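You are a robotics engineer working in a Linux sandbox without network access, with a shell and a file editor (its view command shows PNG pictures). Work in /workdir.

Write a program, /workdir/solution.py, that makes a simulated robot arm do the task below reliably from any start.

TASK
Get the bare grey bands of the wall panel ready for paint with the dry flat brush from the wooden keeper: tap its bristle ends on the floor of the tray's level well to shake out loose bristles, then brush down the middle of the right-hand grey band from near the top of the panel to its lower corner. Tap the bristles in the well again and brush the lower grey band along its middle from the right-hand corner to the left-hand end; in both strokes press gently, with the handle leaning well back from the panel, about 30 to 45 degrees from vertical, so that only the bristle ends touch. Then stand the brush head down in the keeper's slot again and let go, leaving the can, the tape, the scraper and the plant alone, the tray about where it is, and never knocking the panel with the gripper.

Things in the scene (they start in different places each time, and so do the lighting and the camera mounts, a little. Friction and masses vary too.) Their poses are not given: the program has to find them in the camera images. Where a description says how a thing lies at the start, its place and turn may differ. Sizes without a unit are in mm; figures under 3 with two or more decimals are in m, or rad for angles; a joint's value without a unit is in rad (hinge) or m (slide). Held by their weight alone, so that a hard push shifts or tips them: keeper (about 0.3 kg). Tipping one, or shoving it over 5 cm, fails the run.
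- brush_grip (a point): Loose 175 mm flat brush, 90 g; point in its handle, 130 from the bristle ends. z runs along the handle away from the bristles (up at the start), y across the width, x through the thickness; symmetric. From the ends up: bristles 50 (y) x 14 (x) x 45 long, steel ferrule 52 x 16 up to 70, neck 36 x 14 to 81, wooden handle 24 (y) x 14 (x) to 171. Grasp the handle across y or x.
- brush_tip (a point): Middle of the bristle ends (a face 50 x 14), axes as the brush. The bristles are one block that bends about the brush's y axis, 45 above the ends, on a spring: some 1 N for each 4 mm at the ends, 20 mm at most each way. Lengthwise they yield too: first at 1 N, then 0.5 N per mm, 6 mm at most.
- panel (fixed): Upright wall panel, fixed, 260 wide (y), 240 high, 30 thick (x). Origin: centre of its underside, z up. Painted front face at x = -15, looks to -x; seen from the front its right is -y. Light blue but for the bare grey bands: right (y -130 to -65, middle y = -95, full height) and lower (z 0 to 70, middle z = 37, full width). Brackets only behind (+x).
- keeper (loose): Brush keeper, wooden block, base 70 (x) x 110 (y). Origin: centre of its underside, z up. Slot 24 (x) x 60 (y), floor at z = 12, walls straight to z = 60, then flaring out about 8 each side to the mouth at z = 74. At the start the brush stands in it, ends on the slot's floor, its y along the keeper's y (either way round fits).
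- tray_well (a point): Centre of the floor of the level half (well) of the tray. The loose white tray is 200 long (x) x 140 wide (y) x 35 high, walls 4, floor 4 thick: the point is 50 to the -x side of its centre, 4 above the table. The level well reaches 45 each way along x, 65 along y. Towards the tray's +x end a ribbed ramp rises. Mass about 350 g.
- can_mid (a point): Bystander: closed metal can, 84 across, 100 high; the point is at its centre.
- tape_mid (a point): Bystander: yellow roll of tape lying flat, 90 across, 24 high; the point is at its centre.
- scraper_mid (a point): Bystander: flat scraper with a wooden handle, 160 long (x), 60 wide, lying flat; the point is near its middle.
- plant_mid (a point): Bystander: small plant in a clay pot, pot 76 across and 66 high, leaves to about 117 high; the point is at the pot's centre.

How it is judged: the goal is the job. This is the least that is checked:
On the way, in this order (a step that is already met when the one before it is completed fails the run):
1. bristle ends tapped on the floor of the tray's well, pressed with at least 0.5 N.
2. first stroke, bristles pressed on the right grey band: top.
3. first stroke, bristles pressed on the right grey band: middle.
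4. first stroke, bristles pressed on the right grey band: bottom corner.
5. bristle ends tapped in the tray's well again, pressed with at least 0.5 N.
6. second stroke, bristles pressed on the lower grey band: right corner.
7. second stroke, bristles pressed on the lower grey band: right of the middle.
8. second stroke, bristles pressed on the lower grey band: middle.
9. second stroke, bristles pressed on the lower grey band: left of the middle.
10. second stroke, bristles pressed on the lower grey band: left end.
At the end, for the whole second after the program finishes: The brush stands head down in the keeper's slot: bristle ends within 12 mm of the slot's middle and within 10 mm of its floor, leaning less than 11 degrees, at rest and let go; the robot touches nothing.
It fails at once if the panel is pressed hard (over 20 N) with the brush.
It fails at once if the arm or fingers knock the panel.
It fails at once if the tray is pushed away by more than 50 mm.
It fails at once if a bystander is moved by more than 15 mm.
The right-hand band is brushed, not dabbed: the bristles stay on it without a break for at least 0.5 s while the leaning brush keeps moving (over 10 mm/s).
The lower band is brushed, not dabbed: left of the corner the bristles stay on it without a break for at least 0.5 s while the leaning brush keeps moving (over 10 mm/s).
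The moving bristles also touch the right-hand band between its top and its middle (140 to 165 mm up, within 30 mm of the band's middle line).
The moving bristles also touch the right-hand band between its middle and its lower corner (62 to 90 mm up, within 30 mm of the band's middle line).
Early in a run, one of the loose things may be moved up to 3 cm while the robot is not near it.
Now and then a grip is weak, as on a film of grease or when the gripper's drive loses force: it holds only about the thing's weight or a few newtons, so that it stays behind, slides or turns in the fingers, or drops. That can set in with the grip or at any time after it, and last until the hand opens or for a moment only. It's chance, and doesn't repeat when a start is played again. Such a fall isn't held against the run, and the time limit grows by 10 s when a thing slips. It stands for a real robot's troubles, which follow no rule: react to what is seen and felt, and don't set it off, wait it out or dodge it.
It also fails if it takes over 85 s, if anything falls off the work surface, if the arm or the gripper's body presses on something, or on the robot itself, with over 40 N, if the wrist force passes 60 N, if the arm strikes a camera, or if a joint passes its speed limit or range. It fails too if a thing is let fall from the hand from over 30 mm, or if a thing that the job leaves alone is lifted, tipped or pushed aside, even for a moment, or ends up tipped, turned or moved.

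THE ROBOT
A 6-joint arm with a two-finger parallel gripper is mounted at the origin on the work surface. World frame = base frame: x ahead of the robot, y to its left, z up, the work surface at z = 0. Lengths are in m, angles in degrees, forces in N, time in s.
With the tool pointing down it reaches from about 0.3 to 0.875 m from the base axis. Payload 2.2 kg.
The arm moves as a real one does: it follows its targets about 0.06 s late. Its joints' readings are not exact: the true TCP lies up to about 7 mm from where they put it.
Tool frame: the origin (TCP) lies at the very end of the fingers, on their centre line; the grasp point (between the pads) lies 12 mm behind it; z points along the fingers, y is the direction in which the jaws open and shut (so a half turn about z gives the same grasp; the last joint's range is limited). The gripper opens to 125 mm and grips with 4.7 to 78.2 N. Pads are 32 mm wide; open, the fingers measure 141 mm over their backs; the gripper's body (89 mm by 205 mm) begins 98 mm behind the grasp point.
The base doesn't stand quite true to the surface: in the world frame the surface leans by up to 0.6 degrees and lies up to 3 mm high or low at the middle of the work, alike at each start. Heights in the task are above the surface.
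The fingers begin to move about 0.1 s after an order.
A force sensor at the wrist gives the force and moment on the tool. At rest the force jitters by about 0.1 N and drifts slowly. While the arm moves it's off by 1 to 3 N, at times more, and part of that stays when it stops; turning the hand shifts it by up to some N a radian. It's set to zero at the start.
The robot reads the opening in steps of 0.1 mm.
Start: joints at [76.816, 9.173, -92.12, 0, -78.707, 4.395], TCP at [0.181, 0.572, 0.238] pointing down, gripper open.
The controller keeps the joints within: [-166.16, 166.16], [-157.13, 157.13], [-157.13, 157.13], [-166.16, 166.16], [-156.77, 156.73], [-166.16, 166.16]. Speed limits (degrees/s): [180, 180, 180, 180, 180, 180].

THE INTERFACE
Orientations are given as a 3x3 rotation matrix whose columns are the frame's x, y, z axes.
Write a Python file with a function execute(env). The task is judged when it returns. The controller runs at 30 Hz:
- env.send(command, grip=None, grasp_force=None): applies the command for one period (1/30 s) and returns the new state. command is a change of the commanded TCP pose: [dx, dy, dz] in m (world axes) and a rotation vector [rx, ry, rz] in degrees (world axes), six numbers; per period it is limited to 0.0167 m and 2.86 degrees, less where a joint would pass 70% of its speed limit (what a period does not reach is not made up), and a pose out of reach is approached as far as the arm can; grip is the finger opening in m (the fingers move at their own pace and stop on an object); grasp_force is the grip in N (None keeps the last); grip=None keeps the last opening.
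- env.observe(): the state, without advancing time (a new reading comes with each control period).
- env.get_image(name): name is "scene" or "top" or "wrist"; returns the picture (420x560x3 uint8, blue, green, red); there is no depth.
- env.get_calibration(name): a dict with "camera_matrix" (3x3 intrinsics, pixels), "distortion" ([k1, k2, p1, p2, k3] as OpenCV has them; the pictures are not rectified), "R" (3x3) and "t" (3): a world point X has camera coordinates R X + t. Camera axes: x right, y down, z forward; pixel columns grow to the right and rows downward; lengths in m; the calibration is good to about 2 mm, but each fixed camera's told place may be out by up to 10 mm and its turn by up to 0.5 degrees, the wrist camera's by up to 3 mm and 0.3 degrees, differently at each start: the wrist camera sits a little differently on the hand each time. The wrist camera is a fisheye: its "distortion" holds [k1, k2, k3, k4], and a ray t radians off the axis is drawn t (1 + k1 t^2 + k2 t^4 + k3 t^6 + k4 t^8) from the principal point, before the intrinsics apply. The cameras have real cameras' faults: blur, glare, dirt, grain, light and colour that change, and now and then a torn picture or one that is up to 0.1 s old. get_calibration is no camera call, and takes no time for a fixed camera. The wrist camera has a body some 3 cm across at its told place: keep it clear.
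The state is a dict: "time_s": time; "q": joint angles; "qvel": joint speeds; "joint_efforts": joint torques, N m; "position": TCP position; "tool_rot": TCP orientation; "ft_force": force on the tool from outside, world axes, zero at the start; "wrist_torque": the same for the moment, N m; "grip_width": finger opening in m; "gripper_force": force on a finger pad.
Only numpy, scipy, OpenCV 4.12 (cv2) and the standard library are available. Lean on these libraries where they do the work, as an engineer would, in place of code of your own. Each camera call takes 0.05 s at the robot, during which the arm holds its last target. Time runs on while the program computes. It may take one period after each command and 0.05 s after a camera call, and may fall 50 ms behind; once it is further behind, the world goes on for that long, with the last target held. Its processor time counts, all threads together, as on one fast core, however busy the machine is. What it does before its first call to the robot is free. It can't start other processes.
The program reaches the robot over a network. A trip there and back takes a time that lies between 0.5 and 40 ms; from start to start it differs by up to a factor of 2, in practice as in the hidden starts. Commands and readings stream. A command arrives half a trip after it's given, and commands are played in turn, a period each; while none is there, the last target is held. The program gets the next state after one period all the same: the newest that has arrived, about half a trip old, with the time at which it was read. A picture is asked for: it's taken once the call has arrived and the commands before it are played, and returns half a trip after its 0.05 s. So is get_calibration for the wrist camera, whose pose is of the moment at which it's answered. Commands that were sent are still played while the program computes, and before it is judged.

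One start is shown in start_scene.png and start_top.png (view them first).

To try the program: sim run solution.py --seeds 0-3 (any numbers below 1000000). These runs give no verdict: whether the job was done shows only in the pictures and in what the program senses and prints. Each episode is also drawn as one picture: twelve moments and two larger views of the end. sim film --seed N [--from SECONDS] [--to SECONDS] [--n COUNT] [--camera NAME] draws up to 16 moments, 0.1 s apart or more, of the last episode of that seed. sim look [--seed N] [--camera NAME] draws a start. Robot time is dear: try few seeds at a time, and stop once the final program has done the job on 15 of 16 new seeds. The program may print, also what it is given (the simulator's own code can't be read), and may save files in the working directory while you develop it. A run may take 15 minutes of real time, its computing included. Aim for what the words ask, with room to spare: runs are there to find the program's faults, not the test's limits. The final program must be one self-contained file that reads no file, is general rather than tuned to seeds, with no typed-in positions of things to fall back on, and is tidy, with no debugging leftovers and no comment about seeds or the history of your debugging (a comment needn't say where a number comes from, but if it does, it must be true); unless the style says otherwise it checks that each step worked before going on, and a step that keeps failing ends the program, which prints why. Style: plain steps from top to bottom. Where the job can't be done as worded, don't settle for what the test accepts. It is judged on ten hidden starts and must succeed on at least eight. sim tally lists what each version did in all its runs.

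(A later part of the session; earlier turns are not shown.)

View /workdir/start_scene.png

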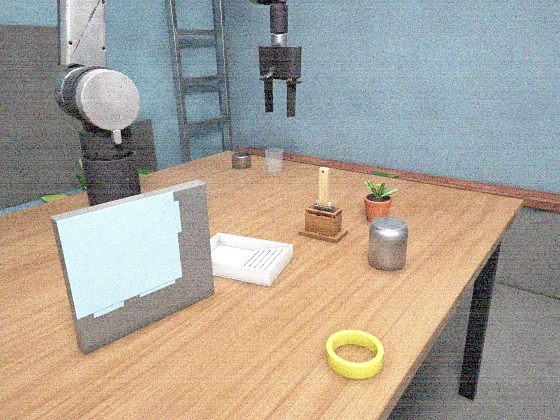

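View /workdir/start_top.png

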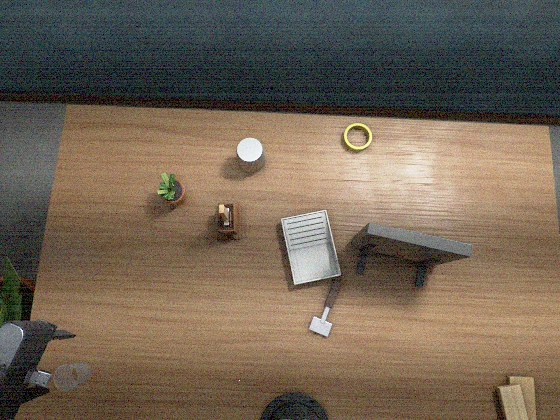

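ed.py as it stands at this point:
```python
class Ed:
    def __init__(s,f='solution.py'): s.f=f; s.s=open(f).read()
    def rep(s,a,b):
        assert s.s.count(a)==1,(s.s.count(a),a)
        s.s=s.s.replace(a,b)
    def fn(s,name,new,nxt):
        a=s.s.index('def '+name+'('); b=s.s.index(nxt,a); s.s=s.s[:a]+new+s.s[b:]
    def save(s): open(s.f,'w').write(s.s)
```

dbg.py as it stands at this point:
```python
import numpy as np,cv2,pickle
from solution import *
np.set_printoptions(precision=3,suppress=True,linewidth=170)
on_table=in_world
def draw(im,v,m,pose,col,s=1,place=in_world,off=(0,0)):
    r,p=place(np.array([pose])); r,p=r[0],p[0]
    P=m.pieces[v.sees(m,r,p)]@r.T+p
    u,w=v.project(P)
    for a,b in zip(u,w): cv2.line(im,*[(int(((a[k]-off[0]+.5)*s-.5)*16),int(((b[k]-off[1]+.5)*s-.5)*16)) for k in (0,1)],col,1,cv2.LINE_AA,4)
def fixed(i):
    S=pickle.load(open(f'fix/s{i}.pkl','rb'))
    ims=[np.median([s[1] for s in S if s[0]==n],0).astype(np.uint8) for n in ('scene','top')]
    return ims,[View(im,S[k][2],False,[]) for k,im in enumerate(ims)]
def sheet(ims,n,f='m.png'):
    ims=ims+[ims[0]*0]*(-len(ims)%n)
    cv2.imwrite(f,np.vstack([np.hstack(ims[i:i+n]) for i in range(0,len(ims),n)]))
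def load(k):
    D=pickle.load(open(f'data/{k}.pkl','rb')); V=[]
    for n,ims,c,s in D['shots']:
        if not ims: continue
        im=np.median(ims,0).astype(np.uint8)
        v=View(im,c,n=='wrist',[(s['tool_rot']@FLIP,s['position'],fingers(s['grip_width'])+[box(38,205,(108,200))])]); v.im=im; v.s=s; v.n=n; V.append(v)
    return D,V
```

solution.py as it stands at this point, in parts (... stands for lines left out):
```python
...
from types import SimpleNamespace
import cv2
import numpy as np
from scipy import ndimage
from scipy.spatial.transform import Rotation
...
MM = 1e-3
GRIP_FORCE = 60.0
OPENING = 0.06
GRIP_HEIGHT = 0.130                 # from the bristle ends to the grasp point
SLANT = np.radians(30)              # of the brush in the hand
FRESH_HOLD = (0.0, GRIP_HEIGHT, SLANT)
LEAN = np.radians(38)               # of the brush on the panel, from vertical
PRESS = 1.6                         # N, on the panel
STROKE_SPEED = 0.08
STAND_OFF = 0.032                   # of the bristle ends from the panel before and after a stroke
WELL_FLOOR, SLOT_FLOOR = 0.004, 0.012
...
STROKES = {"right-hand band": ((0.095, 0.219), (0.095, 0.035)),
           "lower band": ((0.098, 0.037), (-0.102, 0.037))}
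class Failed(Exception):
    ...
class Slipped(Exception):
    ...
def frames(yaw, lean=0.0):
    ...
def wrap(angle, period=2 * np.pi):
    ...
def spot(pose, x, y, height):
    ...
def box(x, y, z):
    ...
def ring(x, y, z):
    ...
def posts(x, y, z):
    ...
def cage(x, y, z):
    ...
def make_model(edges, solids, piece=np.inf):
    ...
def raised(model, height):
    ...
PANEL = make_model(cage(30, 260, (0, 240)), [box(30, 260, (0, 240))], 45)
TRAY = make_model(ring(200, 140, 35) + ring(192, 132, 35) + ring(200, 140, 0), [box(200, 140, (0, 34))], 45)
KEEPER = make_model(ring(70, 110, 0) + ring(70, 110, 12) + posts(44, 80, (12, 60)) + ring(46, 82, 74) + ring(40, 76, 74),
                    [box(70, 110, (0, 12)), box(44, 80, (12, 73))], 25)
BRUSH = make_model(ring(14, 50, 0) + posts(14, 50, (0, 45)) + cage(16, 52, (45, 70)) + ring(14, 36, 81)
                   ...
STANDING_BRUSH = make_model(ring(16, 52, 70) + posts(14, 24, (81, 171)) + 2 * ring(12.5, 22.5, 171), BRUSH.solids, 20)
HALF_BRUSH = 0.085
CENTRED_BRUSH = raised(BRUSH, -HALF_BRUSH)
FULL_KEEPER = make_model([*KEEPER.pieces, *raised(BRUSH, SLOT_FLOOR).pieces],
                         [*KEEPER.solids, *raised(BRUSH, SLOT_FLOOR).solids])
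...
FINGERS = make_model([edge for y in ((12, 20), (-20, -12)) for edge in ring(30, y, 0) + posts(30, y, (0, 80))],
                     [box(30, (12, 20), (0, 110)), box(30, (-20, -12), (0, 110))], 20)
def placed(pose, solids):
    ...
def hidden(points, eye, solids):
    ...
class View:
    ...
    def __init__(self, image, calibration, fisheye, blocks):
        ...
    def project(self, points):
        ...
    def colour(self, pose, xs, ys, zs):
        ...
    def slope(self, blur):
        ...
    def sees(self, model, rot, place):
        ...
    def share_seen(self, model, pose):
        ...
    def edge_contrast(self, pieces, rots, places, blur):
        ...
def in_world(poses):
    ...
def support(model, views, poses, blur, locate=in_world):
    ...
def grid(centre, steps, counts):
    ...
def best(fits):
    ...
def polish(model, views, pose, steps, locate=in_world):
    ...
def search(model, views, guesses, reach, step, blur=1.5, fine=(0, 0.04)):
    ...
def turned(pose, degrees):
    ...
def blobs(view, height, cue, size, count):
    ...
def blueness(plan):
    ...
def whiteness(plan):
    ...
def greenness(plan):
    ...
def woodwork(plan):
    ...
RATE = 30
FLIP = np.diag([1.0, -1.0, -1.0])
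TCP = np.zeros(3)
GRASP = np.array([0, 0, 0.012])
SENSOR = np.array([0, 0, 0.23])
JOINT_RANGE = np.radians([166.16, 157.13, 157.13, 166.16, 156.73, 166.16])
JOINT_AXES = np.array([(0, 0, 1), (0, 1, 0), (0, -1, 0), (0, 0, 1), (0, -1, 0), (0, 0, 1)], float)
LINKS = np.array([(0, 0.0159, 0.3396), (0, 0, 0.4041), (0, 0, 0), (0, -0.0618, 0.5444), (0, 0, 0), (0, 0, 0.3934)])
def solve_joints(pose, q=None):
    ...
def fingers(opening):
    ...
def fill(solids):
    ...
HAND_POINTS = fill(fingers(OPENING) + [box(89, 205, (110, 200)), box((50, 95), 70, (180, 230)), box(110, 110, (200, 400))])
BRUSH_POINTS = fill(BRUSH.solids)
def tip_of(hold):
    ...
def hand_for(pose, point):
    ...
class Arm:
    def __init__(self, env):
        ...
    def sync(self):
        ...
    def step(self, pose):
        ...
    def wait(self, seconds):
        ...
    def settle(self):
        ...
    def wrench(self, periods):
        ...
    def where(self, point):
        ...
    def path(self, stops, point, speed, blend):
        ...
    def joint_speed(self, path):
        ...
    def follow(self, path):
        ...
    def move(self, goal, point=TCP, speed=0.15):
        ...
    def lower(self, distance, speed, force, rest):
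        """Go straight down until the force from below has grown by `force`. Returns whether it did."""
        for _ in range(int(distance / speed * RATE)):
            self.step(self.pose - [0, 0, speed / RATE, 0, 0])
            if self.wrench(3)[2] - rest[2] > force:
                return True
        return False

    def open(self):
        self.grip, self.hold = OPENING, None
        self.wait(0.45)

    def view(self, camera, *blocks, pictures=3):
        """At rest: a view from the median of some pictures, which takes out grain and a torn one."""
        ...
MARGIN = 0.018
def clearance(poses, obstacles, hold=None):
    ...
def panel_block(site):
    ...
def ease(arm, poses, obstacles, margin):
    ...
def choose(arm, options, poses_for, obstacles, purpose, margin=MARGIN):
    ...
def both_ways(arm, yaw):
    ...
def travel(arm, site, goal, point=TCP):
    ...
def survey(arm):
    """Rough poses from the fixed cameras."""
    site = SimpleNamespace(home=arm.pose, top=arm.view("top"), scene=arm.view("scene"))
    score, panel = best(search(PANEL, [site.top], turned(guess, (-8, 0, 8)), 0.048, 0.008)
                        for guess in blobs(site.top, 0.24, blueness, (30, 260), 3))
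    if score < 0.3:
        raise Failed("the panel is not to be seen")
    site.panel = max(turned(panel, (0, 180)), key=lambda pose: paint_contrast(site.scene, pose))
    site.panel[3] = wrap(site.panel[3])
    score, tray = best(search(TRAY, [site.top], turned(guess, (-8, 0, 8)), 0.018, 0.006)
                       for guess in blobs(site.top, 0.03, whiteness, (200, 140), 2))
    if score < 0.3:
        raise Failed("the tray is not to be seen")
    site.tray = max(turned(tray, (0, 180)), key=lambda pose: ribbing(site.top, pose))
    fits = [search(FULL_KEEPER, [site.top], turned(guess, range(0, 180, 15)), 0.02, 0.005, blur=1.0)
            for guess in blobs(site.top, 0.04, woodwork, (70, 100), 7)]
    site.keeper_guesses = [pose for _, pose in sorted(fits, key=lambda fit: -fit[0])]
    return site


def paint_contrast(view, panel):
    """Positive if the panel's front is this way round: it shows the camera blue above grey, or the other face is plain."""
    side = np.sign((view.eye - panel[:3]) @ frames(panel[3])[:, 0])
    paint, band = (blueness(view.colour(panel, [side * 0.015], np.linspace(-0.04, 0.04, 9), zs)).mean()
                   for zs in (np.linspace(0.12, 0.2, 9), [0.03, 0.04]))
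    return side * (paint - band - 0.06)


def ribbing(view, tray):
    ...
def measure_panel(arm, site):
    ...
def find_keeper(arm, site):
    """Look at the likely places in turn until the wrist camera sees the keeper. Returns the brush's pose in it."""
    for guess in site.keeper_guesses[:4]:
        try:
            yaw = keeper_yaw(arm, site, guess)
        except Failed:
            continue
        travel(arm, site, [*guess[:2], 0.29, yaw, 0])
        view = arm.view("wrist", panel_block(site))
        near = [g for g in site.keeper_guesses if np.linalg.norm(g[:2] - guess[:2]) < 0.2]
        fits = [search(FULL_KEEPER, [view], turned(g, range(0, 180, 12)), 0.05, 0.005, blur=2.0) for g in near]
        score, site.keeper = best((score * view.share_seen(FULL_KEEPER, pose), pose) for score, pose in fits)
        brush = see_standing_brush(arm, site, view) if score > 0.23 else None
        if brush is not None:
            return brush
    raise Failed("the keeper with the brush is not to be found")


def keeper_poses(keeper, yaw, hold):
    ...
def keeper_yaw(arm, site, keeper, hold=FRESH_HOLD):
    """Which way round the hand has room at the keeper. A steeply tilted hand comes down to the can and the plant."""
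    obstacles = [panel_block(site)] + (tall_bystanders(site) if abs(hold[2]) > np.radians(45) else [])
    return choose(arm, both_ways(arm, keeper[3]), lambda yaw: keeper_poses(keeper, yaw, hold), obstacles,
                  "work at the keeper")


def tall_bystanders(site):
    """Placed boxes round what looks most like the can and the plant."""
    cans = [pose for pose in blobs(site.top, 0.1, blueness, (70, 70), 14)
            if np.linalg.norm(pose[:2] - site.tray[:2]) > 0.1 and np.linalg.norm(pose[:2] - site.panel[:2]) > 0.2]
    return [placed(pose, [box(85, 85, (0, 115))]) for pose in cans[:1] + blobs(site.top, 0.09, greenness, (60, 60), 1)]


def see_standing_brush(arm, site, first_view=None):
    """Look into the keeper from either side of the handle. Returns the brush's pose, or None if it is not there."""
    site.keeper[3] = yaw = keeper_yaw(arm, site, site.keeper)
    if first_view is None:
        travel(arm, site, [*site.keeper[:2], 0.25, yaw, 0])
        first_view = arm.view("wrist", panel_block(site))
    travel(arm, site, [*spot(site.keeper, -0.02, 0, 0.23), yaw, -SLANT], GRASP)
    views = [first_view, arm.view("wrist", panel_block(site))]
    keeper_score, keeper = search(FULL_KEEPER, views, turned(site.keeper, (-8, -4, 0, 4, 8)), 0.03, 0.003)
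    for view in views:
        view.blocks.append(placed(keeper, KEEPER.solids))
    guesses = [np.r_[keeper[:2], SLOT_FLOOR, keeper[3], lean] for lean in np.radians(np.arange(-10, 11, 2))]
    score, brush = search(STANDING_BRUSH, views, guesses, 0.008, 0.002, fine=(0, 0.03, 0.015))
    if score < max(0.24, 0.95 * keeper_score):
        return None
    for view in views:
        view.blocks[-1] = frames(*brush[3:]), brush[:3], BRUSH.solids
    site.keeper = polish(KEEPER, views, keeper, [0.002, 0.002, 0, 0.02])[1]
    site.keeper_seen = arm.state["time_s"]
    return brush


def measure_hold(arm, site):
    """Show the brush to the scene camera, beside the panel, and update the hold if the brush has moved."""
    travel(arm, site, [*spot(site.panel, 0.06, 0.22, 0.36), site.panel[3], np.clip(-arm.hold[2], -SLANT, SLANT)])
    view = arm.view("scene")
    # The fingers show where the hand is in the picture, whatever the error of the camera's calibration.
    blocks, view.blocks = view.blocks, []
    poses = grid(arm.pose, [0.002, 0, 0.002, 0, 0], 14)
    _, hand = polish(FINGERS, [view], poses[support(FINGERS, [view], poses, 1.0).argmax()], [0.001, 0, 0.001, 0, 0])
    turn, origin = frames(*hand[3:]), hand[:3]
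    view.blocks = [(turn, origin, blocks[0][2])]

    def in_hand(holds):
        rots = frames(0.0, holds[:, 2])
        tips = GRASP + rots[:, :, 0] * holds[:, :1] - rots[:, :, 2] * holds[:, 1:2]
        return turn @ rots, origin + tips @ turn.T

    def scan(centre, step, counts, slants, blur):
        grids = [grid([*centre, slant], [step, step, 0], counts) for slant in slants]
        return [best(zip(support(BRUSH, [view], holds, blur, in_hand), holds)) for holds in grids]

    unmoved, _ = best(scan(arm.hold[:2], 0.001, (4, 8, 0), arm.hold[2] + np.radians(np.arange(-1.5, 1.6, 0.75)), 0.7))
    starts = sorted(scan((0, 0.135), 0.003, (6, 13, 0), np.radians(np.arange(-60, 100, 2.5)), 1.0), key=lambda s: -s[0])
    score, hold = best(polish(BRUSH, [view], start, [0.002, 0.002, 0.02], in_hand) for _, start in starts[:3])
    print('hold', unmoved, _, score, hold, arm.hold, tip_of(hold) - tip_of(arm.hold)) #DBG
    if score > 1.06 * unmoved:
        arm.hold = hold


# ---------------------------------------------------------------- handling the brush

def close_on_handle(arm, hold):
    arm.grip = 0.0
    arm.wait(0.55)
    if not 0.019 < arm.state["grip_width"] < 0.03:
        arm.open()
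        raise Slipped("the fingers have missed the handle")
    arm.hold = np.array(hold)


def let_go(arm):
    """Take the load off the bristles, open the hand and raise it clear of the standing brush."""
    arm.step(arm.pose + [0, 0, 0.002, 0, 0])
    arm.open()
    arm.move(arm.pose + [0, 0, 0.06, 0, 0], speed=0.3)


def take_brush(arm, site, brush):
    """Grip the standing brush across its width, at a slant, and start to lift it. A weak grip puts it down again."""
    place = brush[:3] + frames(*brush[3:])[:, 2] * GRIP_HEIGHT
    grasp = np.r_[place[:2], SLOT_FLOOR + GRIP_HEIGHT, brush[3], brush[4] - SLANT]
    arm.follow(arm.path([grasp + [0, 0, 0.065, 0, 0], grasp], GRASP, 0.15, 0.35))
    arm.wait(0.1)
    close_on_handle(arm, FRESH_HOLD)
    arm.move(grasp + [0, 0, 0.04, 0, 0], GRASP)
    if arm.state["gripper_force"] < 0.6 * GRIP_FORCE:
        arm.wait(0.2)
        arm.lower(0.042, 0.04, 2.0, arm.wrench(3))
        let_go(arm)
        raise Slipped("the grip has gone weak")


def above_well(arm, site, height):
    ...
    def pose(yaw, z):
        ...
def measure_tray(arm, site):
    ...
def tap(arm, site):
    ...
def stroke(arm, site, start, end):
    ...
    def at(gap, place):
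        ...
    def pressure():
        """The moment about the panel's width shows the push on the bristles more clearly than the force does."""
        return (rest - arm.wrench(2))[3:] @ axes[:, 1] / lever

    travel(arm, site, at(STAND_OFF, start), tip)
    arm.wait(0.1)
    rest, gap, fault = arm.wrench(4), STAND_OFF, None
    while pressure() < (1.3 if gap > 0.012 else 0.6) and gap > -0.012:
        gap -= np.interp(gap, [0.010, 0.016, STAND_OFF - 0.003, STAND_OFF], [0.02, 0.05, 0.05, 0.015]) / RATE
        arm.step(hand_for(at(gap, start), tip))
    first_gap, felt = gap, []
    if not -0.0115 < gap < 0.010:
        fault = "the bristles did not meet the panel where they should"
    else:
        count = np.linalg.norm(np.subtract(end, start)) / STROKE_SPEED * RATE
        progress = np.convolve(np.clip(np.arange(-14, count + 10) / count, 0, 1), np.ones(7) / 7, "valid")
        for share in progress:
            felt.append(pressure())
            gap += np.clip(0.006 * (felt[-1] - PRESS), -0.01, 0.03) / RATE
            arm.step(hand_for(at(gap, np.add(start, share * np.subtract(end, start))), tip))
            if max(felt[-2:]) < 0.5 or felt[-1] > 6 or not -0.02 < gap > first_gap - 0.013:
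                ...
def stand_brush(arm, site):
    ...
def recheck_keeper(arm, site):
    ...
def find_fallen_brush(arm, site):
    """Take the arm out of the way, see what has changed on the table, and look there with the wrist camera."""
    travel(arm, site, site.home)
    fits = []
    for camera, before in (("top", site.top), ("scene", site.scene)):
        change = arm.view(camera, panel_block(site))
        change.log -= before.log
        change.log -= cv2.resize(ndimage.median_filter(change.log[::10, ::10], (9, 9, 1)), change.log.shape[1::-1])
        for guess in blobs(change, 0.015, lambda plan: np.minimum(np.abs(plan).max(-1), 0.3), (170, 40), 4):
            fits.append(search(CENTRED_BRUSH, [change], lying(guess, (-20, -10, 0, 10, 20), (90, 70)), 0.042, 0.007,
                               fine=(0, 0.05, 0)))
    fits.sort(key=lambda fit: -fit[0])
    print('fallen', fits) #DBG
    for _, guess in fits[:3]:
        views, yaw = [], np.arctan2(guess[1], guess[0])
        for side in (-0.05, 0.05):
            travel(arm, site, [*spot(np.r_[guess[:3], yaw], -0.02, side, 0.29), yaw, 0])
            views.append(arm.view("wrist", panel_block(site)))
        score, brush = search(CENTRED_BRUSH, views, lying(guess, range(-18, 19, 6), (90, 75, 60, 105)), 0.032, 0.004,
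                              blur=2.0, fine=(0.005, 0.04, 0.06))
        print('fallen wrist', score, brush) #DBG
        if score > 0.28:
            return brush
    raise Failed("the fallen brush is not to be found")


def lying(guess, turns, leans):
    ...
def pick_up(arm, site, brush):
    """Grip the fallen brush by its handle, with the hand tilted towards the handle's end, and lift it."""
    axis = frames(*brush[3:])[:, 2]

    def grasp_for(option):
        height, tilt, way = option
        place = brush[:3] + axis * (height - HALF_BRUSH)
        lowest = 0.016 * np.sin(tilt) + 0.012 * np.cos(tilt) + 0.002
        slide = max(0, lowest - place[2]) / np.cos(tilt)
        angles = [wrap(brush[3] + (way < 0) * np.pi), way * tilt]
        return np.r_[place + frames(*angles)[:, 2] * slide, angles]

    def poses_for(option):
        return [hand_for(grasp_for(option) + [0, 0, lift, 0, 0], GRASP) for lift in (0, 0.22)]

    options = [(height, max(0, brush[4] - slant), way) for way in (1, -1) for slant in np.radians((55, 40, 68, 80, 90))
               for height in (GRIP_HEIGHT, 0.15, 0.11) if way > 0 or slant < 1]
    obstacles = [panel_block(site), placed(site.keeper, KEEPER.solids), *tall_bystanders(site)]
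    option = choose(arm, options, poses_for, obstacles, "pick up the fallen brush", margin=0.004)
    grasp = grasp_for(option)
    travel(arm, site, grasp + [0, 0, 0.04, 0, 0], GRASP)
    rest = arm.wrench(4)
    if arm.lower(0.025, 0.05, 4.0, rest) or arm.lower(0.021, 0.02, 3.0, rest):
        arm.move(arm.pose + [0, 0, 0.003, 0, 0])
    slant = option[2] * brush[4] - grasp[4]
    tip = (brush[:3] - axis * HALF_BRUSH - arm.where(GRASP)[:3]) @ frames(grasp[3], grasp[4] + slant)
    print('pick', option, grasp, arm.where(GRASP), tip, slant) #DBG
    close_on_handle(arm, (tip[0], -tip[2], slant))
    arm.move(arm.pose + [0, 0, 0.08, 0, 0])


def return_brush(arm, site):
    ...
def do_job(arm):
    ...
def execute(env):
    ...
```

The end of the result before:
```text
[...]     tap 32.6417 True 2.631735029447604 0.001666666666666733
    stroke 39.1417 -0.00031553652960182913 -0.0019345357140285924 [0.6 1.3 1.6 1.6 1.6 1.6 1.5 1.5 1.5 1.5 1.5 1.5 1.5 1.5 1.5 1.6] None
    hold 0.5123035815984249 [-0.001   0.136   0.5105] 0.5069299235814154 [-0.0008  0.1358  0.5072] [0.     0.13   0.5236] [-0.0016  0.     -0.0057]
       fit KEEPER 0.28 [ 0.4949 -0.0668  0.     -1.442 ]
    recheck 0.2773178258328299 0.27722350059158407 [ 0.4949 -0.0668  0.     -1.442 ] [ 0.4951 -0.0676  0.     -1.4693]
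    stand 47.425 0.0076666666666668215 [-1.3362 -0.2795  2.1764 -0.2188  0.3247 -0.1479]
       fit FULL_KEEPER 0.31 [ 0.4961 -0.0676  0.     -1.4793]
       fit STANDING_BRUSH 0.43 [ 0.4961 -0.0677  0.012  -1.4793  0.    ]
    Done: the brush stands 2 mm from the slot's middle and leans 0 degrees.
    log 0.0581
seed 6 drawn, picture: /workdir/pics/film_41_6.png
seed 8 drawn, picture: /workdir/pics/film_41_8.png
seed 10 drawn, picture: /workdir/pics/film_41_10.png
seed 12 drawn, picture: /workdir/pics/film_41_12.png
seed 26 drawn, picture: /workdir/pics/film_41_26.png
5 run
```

```bash
cd /workdir; rm data/0.0322.pkl; python3 -c "
import pickle
for k,a,b in [('0.0963',8,12),('0.1006',8,12),('0.0302',42,47)]:
    D=pickle.load(open(f'data/{k}.pkl','rb')); print(k,[(round(s['time_s'],2),round(s['gripper_force']),round(s['grip_width']*1000,1),round(float(s['position'][2])*1000)) for s in D['log'][::2] if a<s['time_s']<b and s['grip_width']<.05])
"; sim film --seed 10 --from 11.4 --to 13 --n 8;  sim film --seed 10 --from 18 --to 24 --n 8 --camera wrist
```

```text
0.0963 [(9.14, 0, 44.9, 131), (9.21, 0, 27.9, 131), (9.28, 60, 23.7, 131), (9.34, 60, 23.7, 131), (9.41, 60, 23.6, 131), (9.47, 20, 23.9, 131), (9.54, 19, 23.9, 131), (9.61, 18, 23.9, 131), (9.68, 18, 23.9, 132), (9.74, 18, 23.9, 137), (9.81, 18, 23.9, 147), (9.88, 18, 23.9, 159), (9.94, 18, 23.9, 168), (10.01, 18, 23.9, 173), (10.07, 18, 23.9, 173), (10.14, 18, 23.9, 172), (10.21, 18, 23.9, 172), (10.28, 18, 23.9, 172), (10.34, 18, 23.9, 171), (10.41, 18, 23.9, 170), (10.47, 18, 23.9, 166), (10.54, 18, 23.9, 162), (10.61, 18, 23.9, 160), (10.68, 18, 23.9, 157), (10.74, 18, 23.9, 155), (10.81, 18, 23.9, 152), (10.88, 18, 23.9, 149), (10.94, 18, 23.9, 147), (11.01, 18, 23.9, 144), (11.07, 18, 23.9, 141), (11.14, 18, 23.9, 139), (11.21, 18, 23.9, 136), (11.28, 18, 23.9, 133), (11.34, 18, 23.9, 131), (11.41, 18, 23.9, 130), (11.47, 0, 25.9, 131), (11.54, 0, 38.9, 131)]
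0.1006 [(8.9, 0, 44.9, 131), (8.97, 0, 27.9, 131), (9.03, 60, 23.7, 131), (9.1, 60, 23.7, 131), (9.17, 60, 23.7, 131), (9.23, 18, 23.9, 131), (9.3, 14, 23.9, 131), (9.37, 14, 23.9, 131), (9.43, 14, 23.9, 132), (9.5, 14, 23.9, 137), (9.57, 14, 23.9, 147), (9.63, 14, 23.9, 159), (9.7, 14, 23.9, 168), (9.77, 14, 23.9, 173), (9.83, 14, 23.9, 173), (9.9, 14, 23.9, 172), (9.97, 14, 23.9, 172), (10.03, 14, 23.9, 172), (10.1, 14, 23.9, 172), (10.17, 14, 23.9, 170), (10.23, 14, 23.9, 166), (10.3, 14, 23.9, 163), (10.37, 14, 23.9, 160), (10.43, 14, 23.9, 157), (10.5, 14, 23.9, 155), (10.57, 14, 23.9, 152), (10.63, 14, 23.9, 150), (10.7, 14, 23.9, 147), (10.77, 14, 23.9, 144), (10.83, 14, 23.9, 142), (10.9, 14, 23.9, 139), (10.97, 14, 23.9, 136), (11.03, 14, 23.9, 134), (11.1, 14, 23.9, 131), (11.17, 14, 23.9, 130), (11.23, 0, 25.9, 131), (11.3, 0, 39.0, 131)]
0.0302 [(44.76, 1, 34.5, -4), (44.83, 60, 23.7, -3), (44.89, 60, 23.7, -3), (44.96, 60, 23.7, -3), (45.02, 7, 23.9, -3), (45.09, 5, 24.0, -4), (45.16, 5, 24.0, -4), (45.23, 5, 24.0, -3), (45.29, 5, 24.0, -1), (45.36, 5, 23.9, 6), (45.42, 0, 16.5, 17), (45.49, 0, 4.1, 31), (45.56, 0, 1.0, 41), (45.62, 0, 10.3, 40), (45.69, 0, 26.5, 35), (45.76, 0, 44.4, 34)]
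picture: /workdir/pics/part_1_10.png
picture: /workdir/pics/part_2_10.png
```

View /workdir/pics/part_1_10.png

View /workdir/pics/part_2_10.png

View /workdir/pics/film_41_10.png

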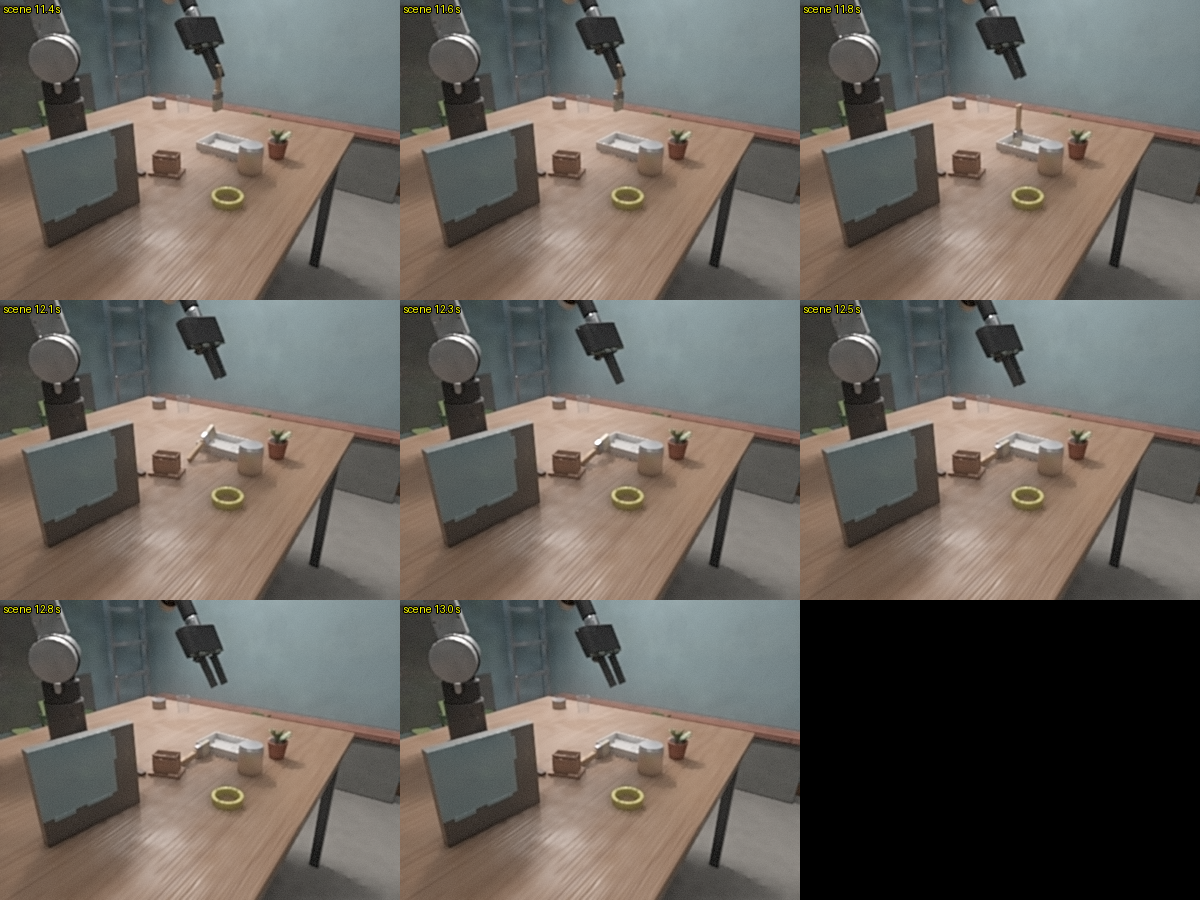

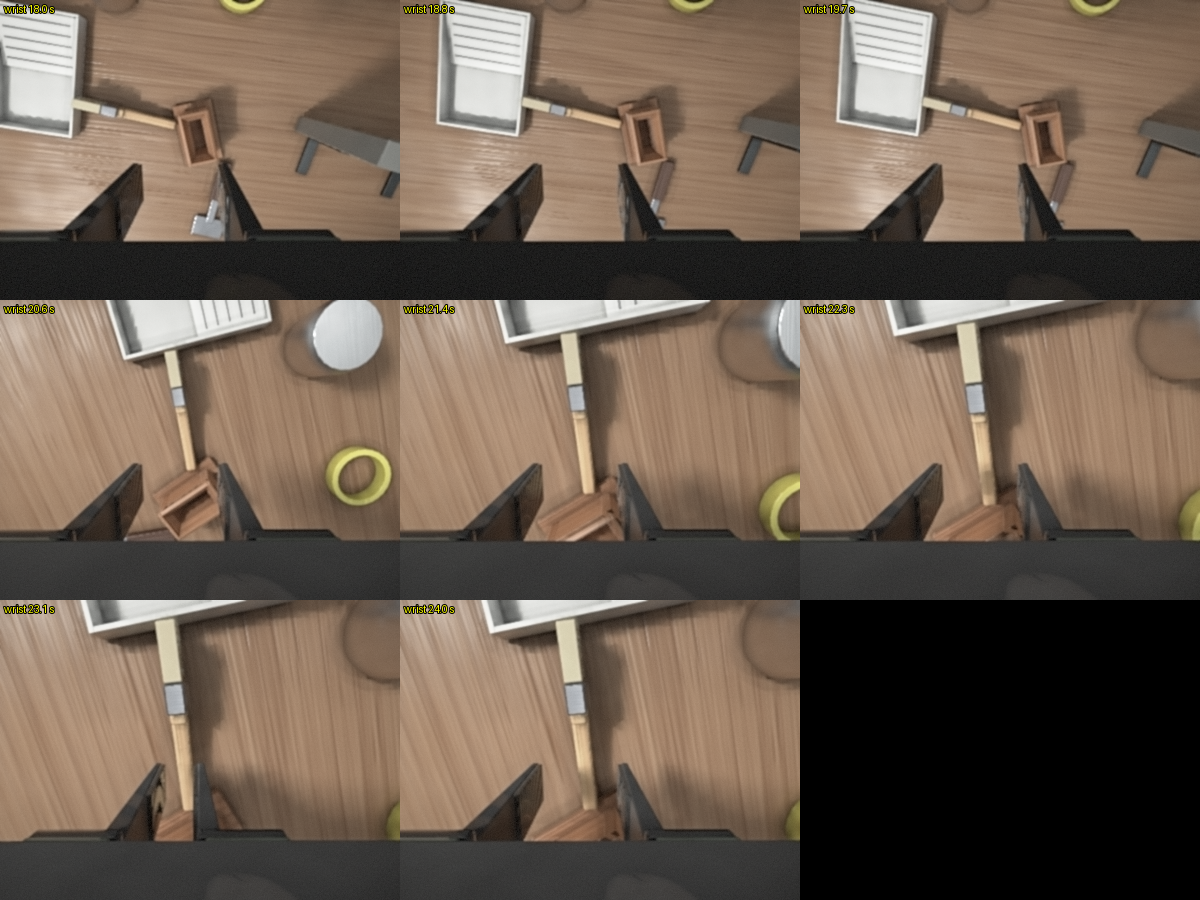

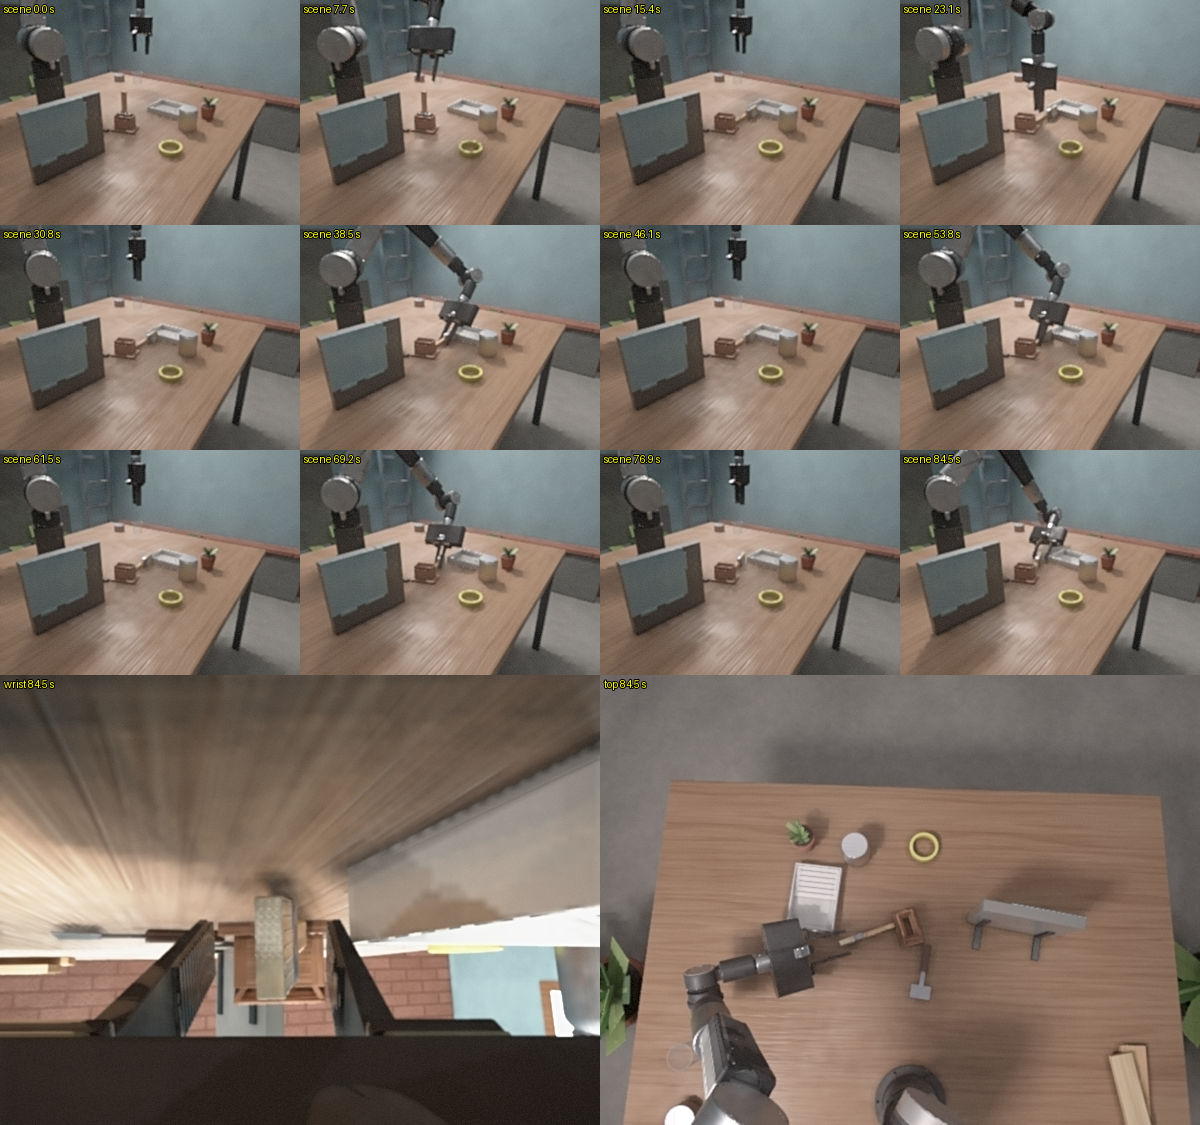

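```bash
cd /workdir; python3 - <<'E'
from ed import Ed
e=Ed()
e.fn('close_on_handle','''def close_on_handle(arm, hold):
    """Close the fingers, and once more if the pads do not press as hard as they should."""
    for _ in range(3):
        arm.grip = 0.0
        arm.wait(0.55)
        if not 0.019 < arm.state["grip_width"] < 0.03:
            break
        if arm.grip_is_firm():
            arm.hold = np.array(hold)
            return
        print("The grip is weak: gripping again.")
        arm.open()
    arm.open()
    raise Slipped("the fingers got no firm grip on the handle")


''','def let_go')
e.rep('if arm.state["gripper_force"] < 0.6 * GRIP_FORCE:','if not arm.grip_is_firm():')
e.rep('''    def open(self):''','''    def grip_is_firm(self):
        return self.state["gripper_force"] > 0.6 * GRIP_FORCE

    def open(self):''')
e.rep('if score > 1.06 * unmoved','if score > 1.12 * unmoved')
e.rep('not -0.02 < gap > first_gap - 0.013:','abs(gap) > 0.015:')
e.rep('''        if score > 0.28:
            return brush
    raise Failed("the fallen brush is not to be found")''','''        if score > 0.4:
            return brush
    raise Failed("the fallen brush is not to be seen lying on its flat side")''')
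e.rep('''    obstacles = [panel_block(site)] + (tall_bystanders(site) if abs(hold[2]) > np.radians(45) else [])
    return choose(arm, both_ways(arm, keeper[3]), lambda yaw: keeper_poses(keeper, yaw, hold), obstacles,
                  "work at the keeper")
''','''    obstacles = [panel_block(site)] + (site.bystanders if abs(hold[2]) > np.radians(45) else [])
    return choose(arm, both_ways(arm, keeper[3]), lambda yaw: keeper_poses(keeper, yaw, hold), obstacles,
                  "work at the keeper", margin=0.008)
''')
e.rep('''    site.keeper_guesses = [pose''','''    site.bystanders = tall_bystanders(site)
    site.keeper_guesses = [pose''')
a=e.s.index('def tall_bystanders'); b=e.s.index('def see_standing_brush'); f=e.s[a:b]; e.s=e.s[:a]+e.s[b:]
e.rep('def paint_contrast',f+'def paint_contrast')
e.rep('''               for height in (GRIP_HEIGHT, 0.15, 0.11) if way > 0 or slant < 1]
    obstacles = [panel_block(site), placed(site.keeper, KEEPER.solids), *tall_bystanders(site)]
''','''               for height in (GRIP_HEIGHT, 0.155, 0.11) if can_stand((0, height, way * min(slant, brush[4])))]
    obstacles = [panel_block(site), placed(site.keeper, KEEPER.solids), *site.bystanders]
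''')
e.rep('''    def poses_for(option):
        return [hand_for(grasp_for''','''    def can_stand(hold):
        return any(ease(arm, keeper_poses(site.keeper, yaw, hold), [panel_block(site), *site.bystanders], 0.012) > 0
                   for yaw in both_ways(arm, site.keeper[3]))

    def poses_for(option):
        return [hand_for(grasp_for''')
e.rep('''        try:
            yaw = keeper_yaw(arm, site, guess)
        except Failed:
            continue
        travel(arm, site, [*guess[:2], 0.29, yaw, 0])
        view''','''        try:
            travel(arm, site, [*guess[:2], 0.29, keeper_yaw(arm, site, guess), 0])
        except Failed:
            continue
        view''')
e.save()
E
cat > mc.py <<'E'
from dbg import *
import solution as S, sys, collections, time
rng=np.random.default_rng(int(sys.argv[1])); U=rng.uniform
class Env:
    def __init__(s): s.p=np.array([.181,.572,.238]); s.R=frames(1.264)@FLIP; s.q=np.radians([76.8,9.2,-92.1,0,-78.7,4.4]); s.t=0; s.bad=0; s.v=0
    def observe(s): return dict(position=s.p,tool_rot=s.R,q=np.degrees(s.q),ft_force=np.zeros(3),wrist_torque=np.zeros(3),grip_width=.024,gripper_force=60,time_s=s.t)
    def send(s,c,g,f):
        s.v=max(s.v,np.linalg.norm(c[:3])/.0167,np.linalg.norm(c[3:])/2.86)
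        s.p=s.p+c[:3]; s.R=Rotation.from_rotvec(c[3:],degrees=True).as_matrix()@s.R; s.t+=1/30; s.n=getattr(s,'n',0)+1
        if s.n%4==0:
            h=s.R@FLIP; q=solve_joints(np.r_[s.p,np.arctan2(-h[0,1],h[1,1]),np.arctan2(-h[2,0],h[2,2])],s.q)
            if q is None: s.bad+=1
            else: s.q=q
        return s.observe()
res=collections.Counter(); T=[];VV=[]
for it in range(110):
    while 1:
        panel=np.array([U(.39,.68),U(-.42,-.12),0,U(-.28,.28)]); a=rng.random()<.5
        k=np.array([U(.38,.68),U(.18,.42) if a else U(-.09,.2),0,np.pi/2+U(-.65,.65)]); tr=np.array([U(.41,.67),U(-.02,.15) if a else U(.18,.42),0,U(-.35,.35)])
        def gap(p,sol): 
            P=fill(sol)@frames(p[3]).T+p[:3]; l=(P-panel[:3])@frames(panel[3]); lo,hi=box((-90,15),260,(0,240)); return np.linalg.norm(l-np.clip(l,lo,hi),axis=1).min()
        if gap(k,KEEPER.solids)>.02 and gap(tr,TRAY.solids)>.02 and spot(panel,0,.13,0)[1]<min(k[1],tr[1]): break
    env=Env(); arm=Arm(env); site=SimpleNamespace(panel=panel,keeper=k,tray=tr,bystanders=[],home=arm.pose); st=''
    try:
        st='panel'; travel(arm,site,[*spot(panel,0,0,.34),panel[3],0])
        st='k1'; travel(arm,site,[*k[:2],.29,keeper_yaw(arm,site,k),0]); k[3]=yaw=keeper_yaw(arm,site,k)
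        st='k2'; travel(arm,site,[*spot(k,-.02,0,.23),yaw,-SLANT],GRASP); take_brush(arm,site,np.r_[k[:2],.012,yaw,0]); tip=tip_of(arm.hold)
        st='tray'; travel(arm,site,above_well(arm,site,.155),tip)
        for n,(a,b) in STROKES.items():
            st='tap'+n; p=above_well(arm,site,.042); travel(arm,site,p,tip); arm.move(p-[0,0,.042,0,0],tip)
            at=lambda g,pl:np.r_[spot(panel,.0205+g,*pl),panel[3],LEAN-SLANT]
            st='to'+n; travel(arm,site,at(STAND_OFF,a),tip); arm.move(at(0,a),tip); arm.move(at(0,b),tip); arm.move(at(STAND_OFF,b),tip)
        st='hold'; travel(arm,site,[*spot(panel,.06,.22,.36),panel[3],-SLANT]); k[3]=keeper_yaw(arm,site,k,arm.hold)
        st='recheck'; travel(arm,site,[*spot(k,-.12,0,.30),k[3],-SLANT])
        st='above'; p=np.r_[k[:2],.096,k[3],-SLANT]; travel(arm,site,p,tip); arm.move(p-[0,0,.085,0,0],tip); let_go(arm)
        st='end'; k[3]=yaw=keeper_yaw(arm,site,k); travel(arm,site,[*k[:2],.25,yaw,0]); travel(arm,site,[*spot(k,-.02,0,.23),yaw,-SLANT],GRASP)
        res['ok' if not env.bad else 'bad']+=1; T.append(env.t); VV.append(env.v)
        if env.bad: print('bad',env.bad,panel,k,tr)
    except Failed as x: res[st]+=1; print(st,x,panel,k,tr)
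print(res,np.percentile(T,[0,50,100]),np.percentile(VV,[50,100]))
E
export OMP_NUM_THREADS=1 OPENBLAS_NUM_THREADS=1; for i in 1 2 3 4; do python3 mc.py $i > mc$i.txt & done; wait; cat mc?.txt
```

```text
bad 1 [ 0.59  -0.366  0.    -0.058] [0.459 0.281 0.    1.058] [0.575 0.045 0.    0.158]
toright-hand band there is no clear way to the next pose [ 0.67  -0.3    0.    -0.115] [0.417 0.123 0.    1.165] [0.512 0.236 0.    0.239]
recheck there is no clear way to the next pose [ 0.412 -0.131  0.     0.022] [0.539 0.087 0.    0.965] [0.459 0.342 0.    0.049]
bad 2 [ 0.566 -0.41   0.    -0.04 ] [0.427 0.022 0.    0.947] [ 0.431  0.232  0.    -0.06 ]
hold there is no clear way to the next pose [ 0.632 -0.404  0.     0.183] [0.657 0.103 0.    1.13 ] [0.525 0.285 0.    0.093]
toright-hand band there is no clear way to the next pose [ 0.672 -0.369  0.     0.064] [ 0.408  0.23   0.    -0.932] [ 0.599  0.128  0.    -0.315]
hold there is no clear way to the next pose [ 0.624 -0.339  0.     0.071] [ 0.646  0.173  0.    -1.046] [ 0.435  0.27   0.    -0.031]
toright-hand band there is no clear way to the next pose [ 0.649 -0.294  0.    -0.132] [0.467 0.367 0.    0.947] [0.453 0.033 0.    0.022]
toright-hand band there is no clear way to the next pose [ 0.676 -0.303  0.    -0.002] [ 0.626  0.261  0.    -1.325] [ 0.467  0.04   0.    -0.081]
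toright-hand band there is no clear way to the next pose [ 0.638 -0.29   0.    -0.278] [0.608 0.218 0.    1.18 ] [0.484 0.084 0.    0.235]
toright-hand band there is no clear way to the next pose [ 0.674 -0.31   0.    -0.139] [0.511 0.374 0.    1.226] [ 0.631  0.101  0.    -0.209]
toright-hand band there is no clear way to the next pose [ 0.667 -0.395  0.    -0.103] [ 0.391 -0.08   0.     0.979] [ 0.636  0.26   0.    -0.127]
bad 1 [ 0.62  -0.324  0.     0.134] [0.469 0.273 0.    1.139] [0.43  0.128 0.    0.258]
tray there is no clear pose within reach to tap in the well [ 0.429 -0.178  0.     0.059] [ 0.589  0.211  0.    -1.346] [ 0.58  -0.019  0.     0.008]
toright-hand band there is no clear way to the next pose [ 0.637 -0.375  0.    -0.168] [ 0.46  -0.034  0.     1.399] [ 0.414  0.285  0.    -0.317]
hold there is no clear way to the next pose [ 0.669 -0.302  0.     0.142] [0.548 0.107 0.    1.336] [ 0.634  0.278  0.    -0.246]
hold there is no clear way to the next pose [ 0.648 -0.397  0.     0.2  ] [0.442 0.297 0.    1.549] [ 0.661  0.108  0.    -0.028]
toright-hand band there is no clear way to the next pose [ 0.62  -0.414  0.    -0.258] [ 0.552  0.086  0.    -1.082] [ 0.643  0.417  0.    -0.116]
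hold there is no clear way to the next pose [ 0.641 -0.321  0.     0.012] [0.587 0.179 0.    1.558] [ 0.593  0.388  0.    -0.275]
Counter({'ok': 91, 'toright-hand band': 9, 'hold': 5, 'bad': 3, 'recheck': 1, 'tray': 1}) [31.2 34.9 38.8] [0.947 1.024]
toright-hand band there is no clear way to the next pose [ 0.675 -0.286  0.    -0.102] [ 0.497  0.268  0.    -1.54 ] [ 0.412  0.005  0.    -0.203]
hold there is no clear way to the next pose [ 0.673 -0.238  0.     0.262] [ 0.645  0.314  0.    -1.293] [ 0.46   0.073  0.    -0.148]
toright-hand band there is no clear way to the next pose [ 0.664 -0.347  0.     0.079] [0.589 0.201 0.    1.532] [0.563 0.087 0.    0.135]
toright-hand band there is no clear way to the next pose [ 0.649 -0.348  0.    -0.194] [ 0.551  0.411  0.    -1.297] [ 0.602  0.145  0.    -0.163]
hold there is no clear way to the next pose [ 0.653 -0.339  0.     0.12 ] [0.403 0.359 0.    0.976] [ 0.592  0.028  0.    -0.009]
toright-hand band there is no clear way to the next pose [ 0.649 -0.347  0.    -0.018] [0.437 0.294 0.    1.157] [ 0.618  0.085  0.    -0.152]
toright-hand band there is no clear way to the next pose [ 0.672 -0.316  0.     0.096] [ 0.46  -0.087  0.    -1.06 ] [ 0.659  0.221  0.    -0.242]
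hold there is no clear way to the next pose [ 0.627 -0.317  0.    -0.074] [ 0.397  0.293  0.    -1.115] [0.61  0.093 0.    0.243]
hold there is no clear way to the next pose [ 0.644 -0.359  0.     0.17 ] [ 0.574  0.108  0.    -1.248] [ 0.639  0.401  0.    -0.171]
toright-hand band there is no clear way to the next pose [ 0.606 -0.413  0.    -0.253] [ 0.645  0.037  0.    -1.409] [ 0.477  0.245  0.    -0.018]
toright-hand band there is no clear way to the next pose [ 0.679 -0.409  0.    -0.043] [ 0.6   -0.009  0.    -1.169] [0.507 0.228 0.    0.012]
bad 2 [ 0.591 -0.391  0.     0.246] [ 0.594  0.133  0.    -1.098] [ 0.532  0.375  0.    -0.273]
hold there is no clear way to the next pose [ 0.66  -0.26   0.     0.151] [ 0.393  0.369  0.    -1.346] [ 0.656  0.032  0.    -0.004]
toright-hand band there is no clear way to the next pose [ 0.675 -0.357  0.    -0.137] [ 0.41   0.215  0.    -1.486] [ 0.667  0.03   0.    -0.211]
toright-hand band there is no clear way to the next pose [ 0.644 -0.38   0.    -0.182] [ 0.538 -0.065  0.    -1.335] [0.659 0.357 0.    0.348]
bad 1 [ 0.588 -0.373  0.    -0.022] [0.415 0.069 0.    1.075] [ 0.481  0.364  0.    -0.1  ]
toright-hand band there is no clear way to the next pose [ 0.658 -0.385  0.     0.135] [0.488 0.29  0.    1.522] [ 0.616  0.03   0.    -0.027]
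toright-hand band there is no clear way to the next pose [ 0.676 -0.387  0.     0.037] [ 0.665  0.21   0.    -1.029] [ 0.578  0.012  0.    -0.06 ]
toright-hand band there is no clear way to the next pose [ 0.662 -0.325  0.     0.033] [ 0.422  0.071  0.    -1.434] [ 0.522  0.264  0.    -0.185]
recheck there is no clear way to the next pose [ 0.405 -0.201  0.    -0.252] [0.547 0.026 0.    1.112] [0.512 0.241 0.    0.255]
Counter({'ok': 90, 'toright-hand band': 12, 'hold': 5, 'bad': 2, 'recheck': 1}) [30.733 34.783 37.833] [0.947 1.024]
toright-hand band there is no clear way to the next pose [ 0.654 -0.302  0.    -0.085] [ 0.524  0.202  0.    -1.51 ] [0.65  0.076 0.    0.171]
toright-hand band there is no clear way to the next pose [ 0.649 -0.36   0.    -0.048] [ 0.601  0.041  0.    -1.391] [0.584 0.265 0.    0.106]
toright-hand band there is no clear way to the next pose [ 0.677 -0.349  0.    -0.131] [ 0.56   0.296  0.    -1.154] [ 0.465  0.129  0.    -0.025]
hold there is no clear way to the next pose [ 0.63  -0.366  0.     0.215] [0.444 0.353 0.    1.313] [ 0.441 -0.005  0.     0.205]
toright-hand band there is no clear way to the next pose [ 0.673 -0.152  0.    -0.157] [0.528 0.318 0.    1.372] [0.564 0.095 0.    0.22 ]
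toright-hand band there is no clear way to the next pose [ 0.663 -0.303  0.    -0.062] [0.592 0.369 0.    1.071] [ 0.494 -0.011  0.    -0.186]
hold there is no clear way to the next pose [ 0.67  -0.265  0.     0.24 ] [ 0.6   -0.081  0.    -1.384] [0.427 0.183 0.    0.241]
bad 2 [ 0.663 -0.225  0.     0.26 ] [0.537 0.198 0.    1.402] [ 0.65  -0.002  0.    -0.254]
hold there is no clear way to the next pose [ 0.599 -0.38   0.    -0.128] [ 0.564  0.251  0.    -1.09 ] [0.479 0.09  0.    0.095]
hold there is no clear way to the next pose [ 0.641 -0.296  0.     0.135] [0.388 0.166 0.    1.057] [ 0.45   0.29   0.    -0.173]
hold there is no clear way to the next pose [ 0.661 -0.267  0.     0.178] [ 0.534  0.056  0.    -0.931] [ 0.5    0.282  0.    -0.018]
bad 2 [ 0.576 -0.402  0.     0.085] [ 0.494  0.286  0.    -1.485] [ 0.559  0.083  0.    -0.333]
toright-hand band there is no clear way to the next pose [ 0.665 -0.407  0.     0.195] [ 0.446  0.194  0.    -1.082] [ 0.598  0.206  0.    -0.037]
toright-hand band there is no clear way to the next pose [ 0.68  -0.379  0.    -0.09 ] [ 0.518  0.261  0.    -1.067] [ 0.459  0.15   0.    -0.075]
toright-hand band there is no clear way to the next pose [ 0.675 -0.32   0.    -0.235] [ 0.428  0.125  0.    -1.076] [0.467 0.256 0.    0.045]
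hold there is no clear way to the next pose [ 0.609 -0.407  0.     0.089] [ 0.492 -0.054  0.    -1.329] [ 0.422  0.261  0.    -0.331]
hold there is no clear way to the next pose [ 0.672 -0.276  0.     0.259] [0.496 0.048 0.    1.773] [ 0.492  0.402  0.    -0.08 ]
bad 2 [ 0.62  -0.326  0.     0.145] [0.386 0.196 0.    1.333] [ 0.599 -0.015  0.    -0.082]
toright-hand band there is no clear way to the next pose [ 0.633 -0.336  0.    -0.144] [ 0.643  0.04   0.    -1.16 ] [0.577 0.367 0.    0.062]
toright-hand band there is no clear way to the next pose [ 0.663 -0.363  0.    -0.109] [0.433 0.323 0.    0.988] [ 0.655  0.109  0.    -0.29 ]
hold there is no clear way to the next pose [ 0.619 -0.383  0.     0.009] [ 0.432  0.308  0.    -1.071] [ 0.432  0.015  0.    -0.01 ]
hold there is no clear way to the next pose [ 0.667 -0.311  0.     0.207] [0.516 0.131 0.    1.175] [0.547 0.188 0.    0.017]
toright-hand band there is no clear way to the next pose [ 0.679 -0.399  0.    -0.225] [ 0.66   0.071  0.    -0.97 ] [ 0.493  0.418  0.    -0.202]
Counter({'ok': 87, 'toright-hand band': 11, 'hold': 9, 'bad': 3}) [31.033 34.533 37.467] [0.947 1.024]
hold there is no clear way to the next pose [ 0.663 -0.267  0.     0.267] [ 0.562  0.27   0.    -1.178] [0.455 0.128 0.    0.031]
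hold there is no clear way to the next pose [ 0.652 -0.277  0.    -0.039] [ 0.675  0.017  0.    -0.961] [0.652 0.223 0.    0.076]
hold there is no clear way to the next pose [ 0.604 -0.407  0.     0.232] [ 0.626 -0.01   0.     1.41 ] [ 0.5    0.413  0.    -0.049]
hold there is no clear way to the next pose [ 0.661 -0.414  0.     0.26 ] [0.632 0.252 0.    1.432] [ 0.444 -0.014  0.     0.177]
hold there is no clear way to the next pose [ 0.606 -0.383  0.     0.069] [ 0.649  0.212  0.    -1.457] [0.641 0.072 0.    0.12 ]
toright-hand band there is no clear way to the next pose [ 0.663 -0.325  0.    -0.146] [0.429 0.175 0.    1.223] [ 0.411  0.33   0.    -0.191]
toright-hand band there is no clear way to the next pose [ 0.655 -0.389  0.     0.001] [ 0.529 -0.072  0.    -1.546] [0.444 0.191 0.    0.285]
toright-hand band there is no clear way to the next pose [ 0.663 -0.402  0.     0.047] [0.576 0.414 0.    1.107] [0.51  0.038 0.    0.147]
toright-hand band there is no clear way to the next pose [ 0.626 -0.406  0.    -0.164] [ 0.668  0.363  0.    -1.406] [0.661 0.047 0.    0.211]
hold there is no clear way to the next pose [ 0.64  -0.284  0.     0.082] [0.583 0.396 0.    1.046] [ 0.642  0.133  0.    -0.097]
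recheck there is no clear way to the next pose [ 0.479 -0.177  0.    -0.063] [0.53  0.093 0.    1.486] [0.428 0.411 0.    0.051]
hold there is no clear way to the next pose [ 0.631 -0.348  0.     0.259] [ 0.557  0.284  0.    -0.968] [0.505 0.081 0.    0.277]
hold there is no clear way to the next pose [ 0.676 -0.315  0.     0.268] [0.532 0.168 0.    1.081] [0.56  0.358 0.    0.169]
toright-hand band there is no clear way to the next pose [ 0.669 -0.25   0.    -0.233] [ 0.442  0.015  0.    -1.653] [0.427 0.306 0.    0.018]
toright-hand band there is no clear way to the next pose [ 0.63  -0.409  0.    -0.017] [ 0.575  0.37   0.    -1.485] [ 0.594 -0.013  0.    -0.279]
hold there is no clear way to the next pose [ 0.652 -0.324  0.     0.146] [ 0.43  -0.087  0.     1.527] [0.606 0.212 0.    0.212]
hold there is no clear way to the next pose [ 0.634 -0.354  0.    -0.014] [0.552 0.262 0.    1.37 ] [0.502 0.039 0.    0.075]
toright-hand band there is no clear way to the next pose [ 0.638 -0.364  0.    -0.011] [ 0.564  0.207  0.    -1.557] [0.539 0.116 0.    0.111]
Counter({'ok': 92, 'hold': 10, 'toright-hand band': 7, 'recheck': 1}) [31.133 34.4   38.5  ] [0.947 1.024]
```

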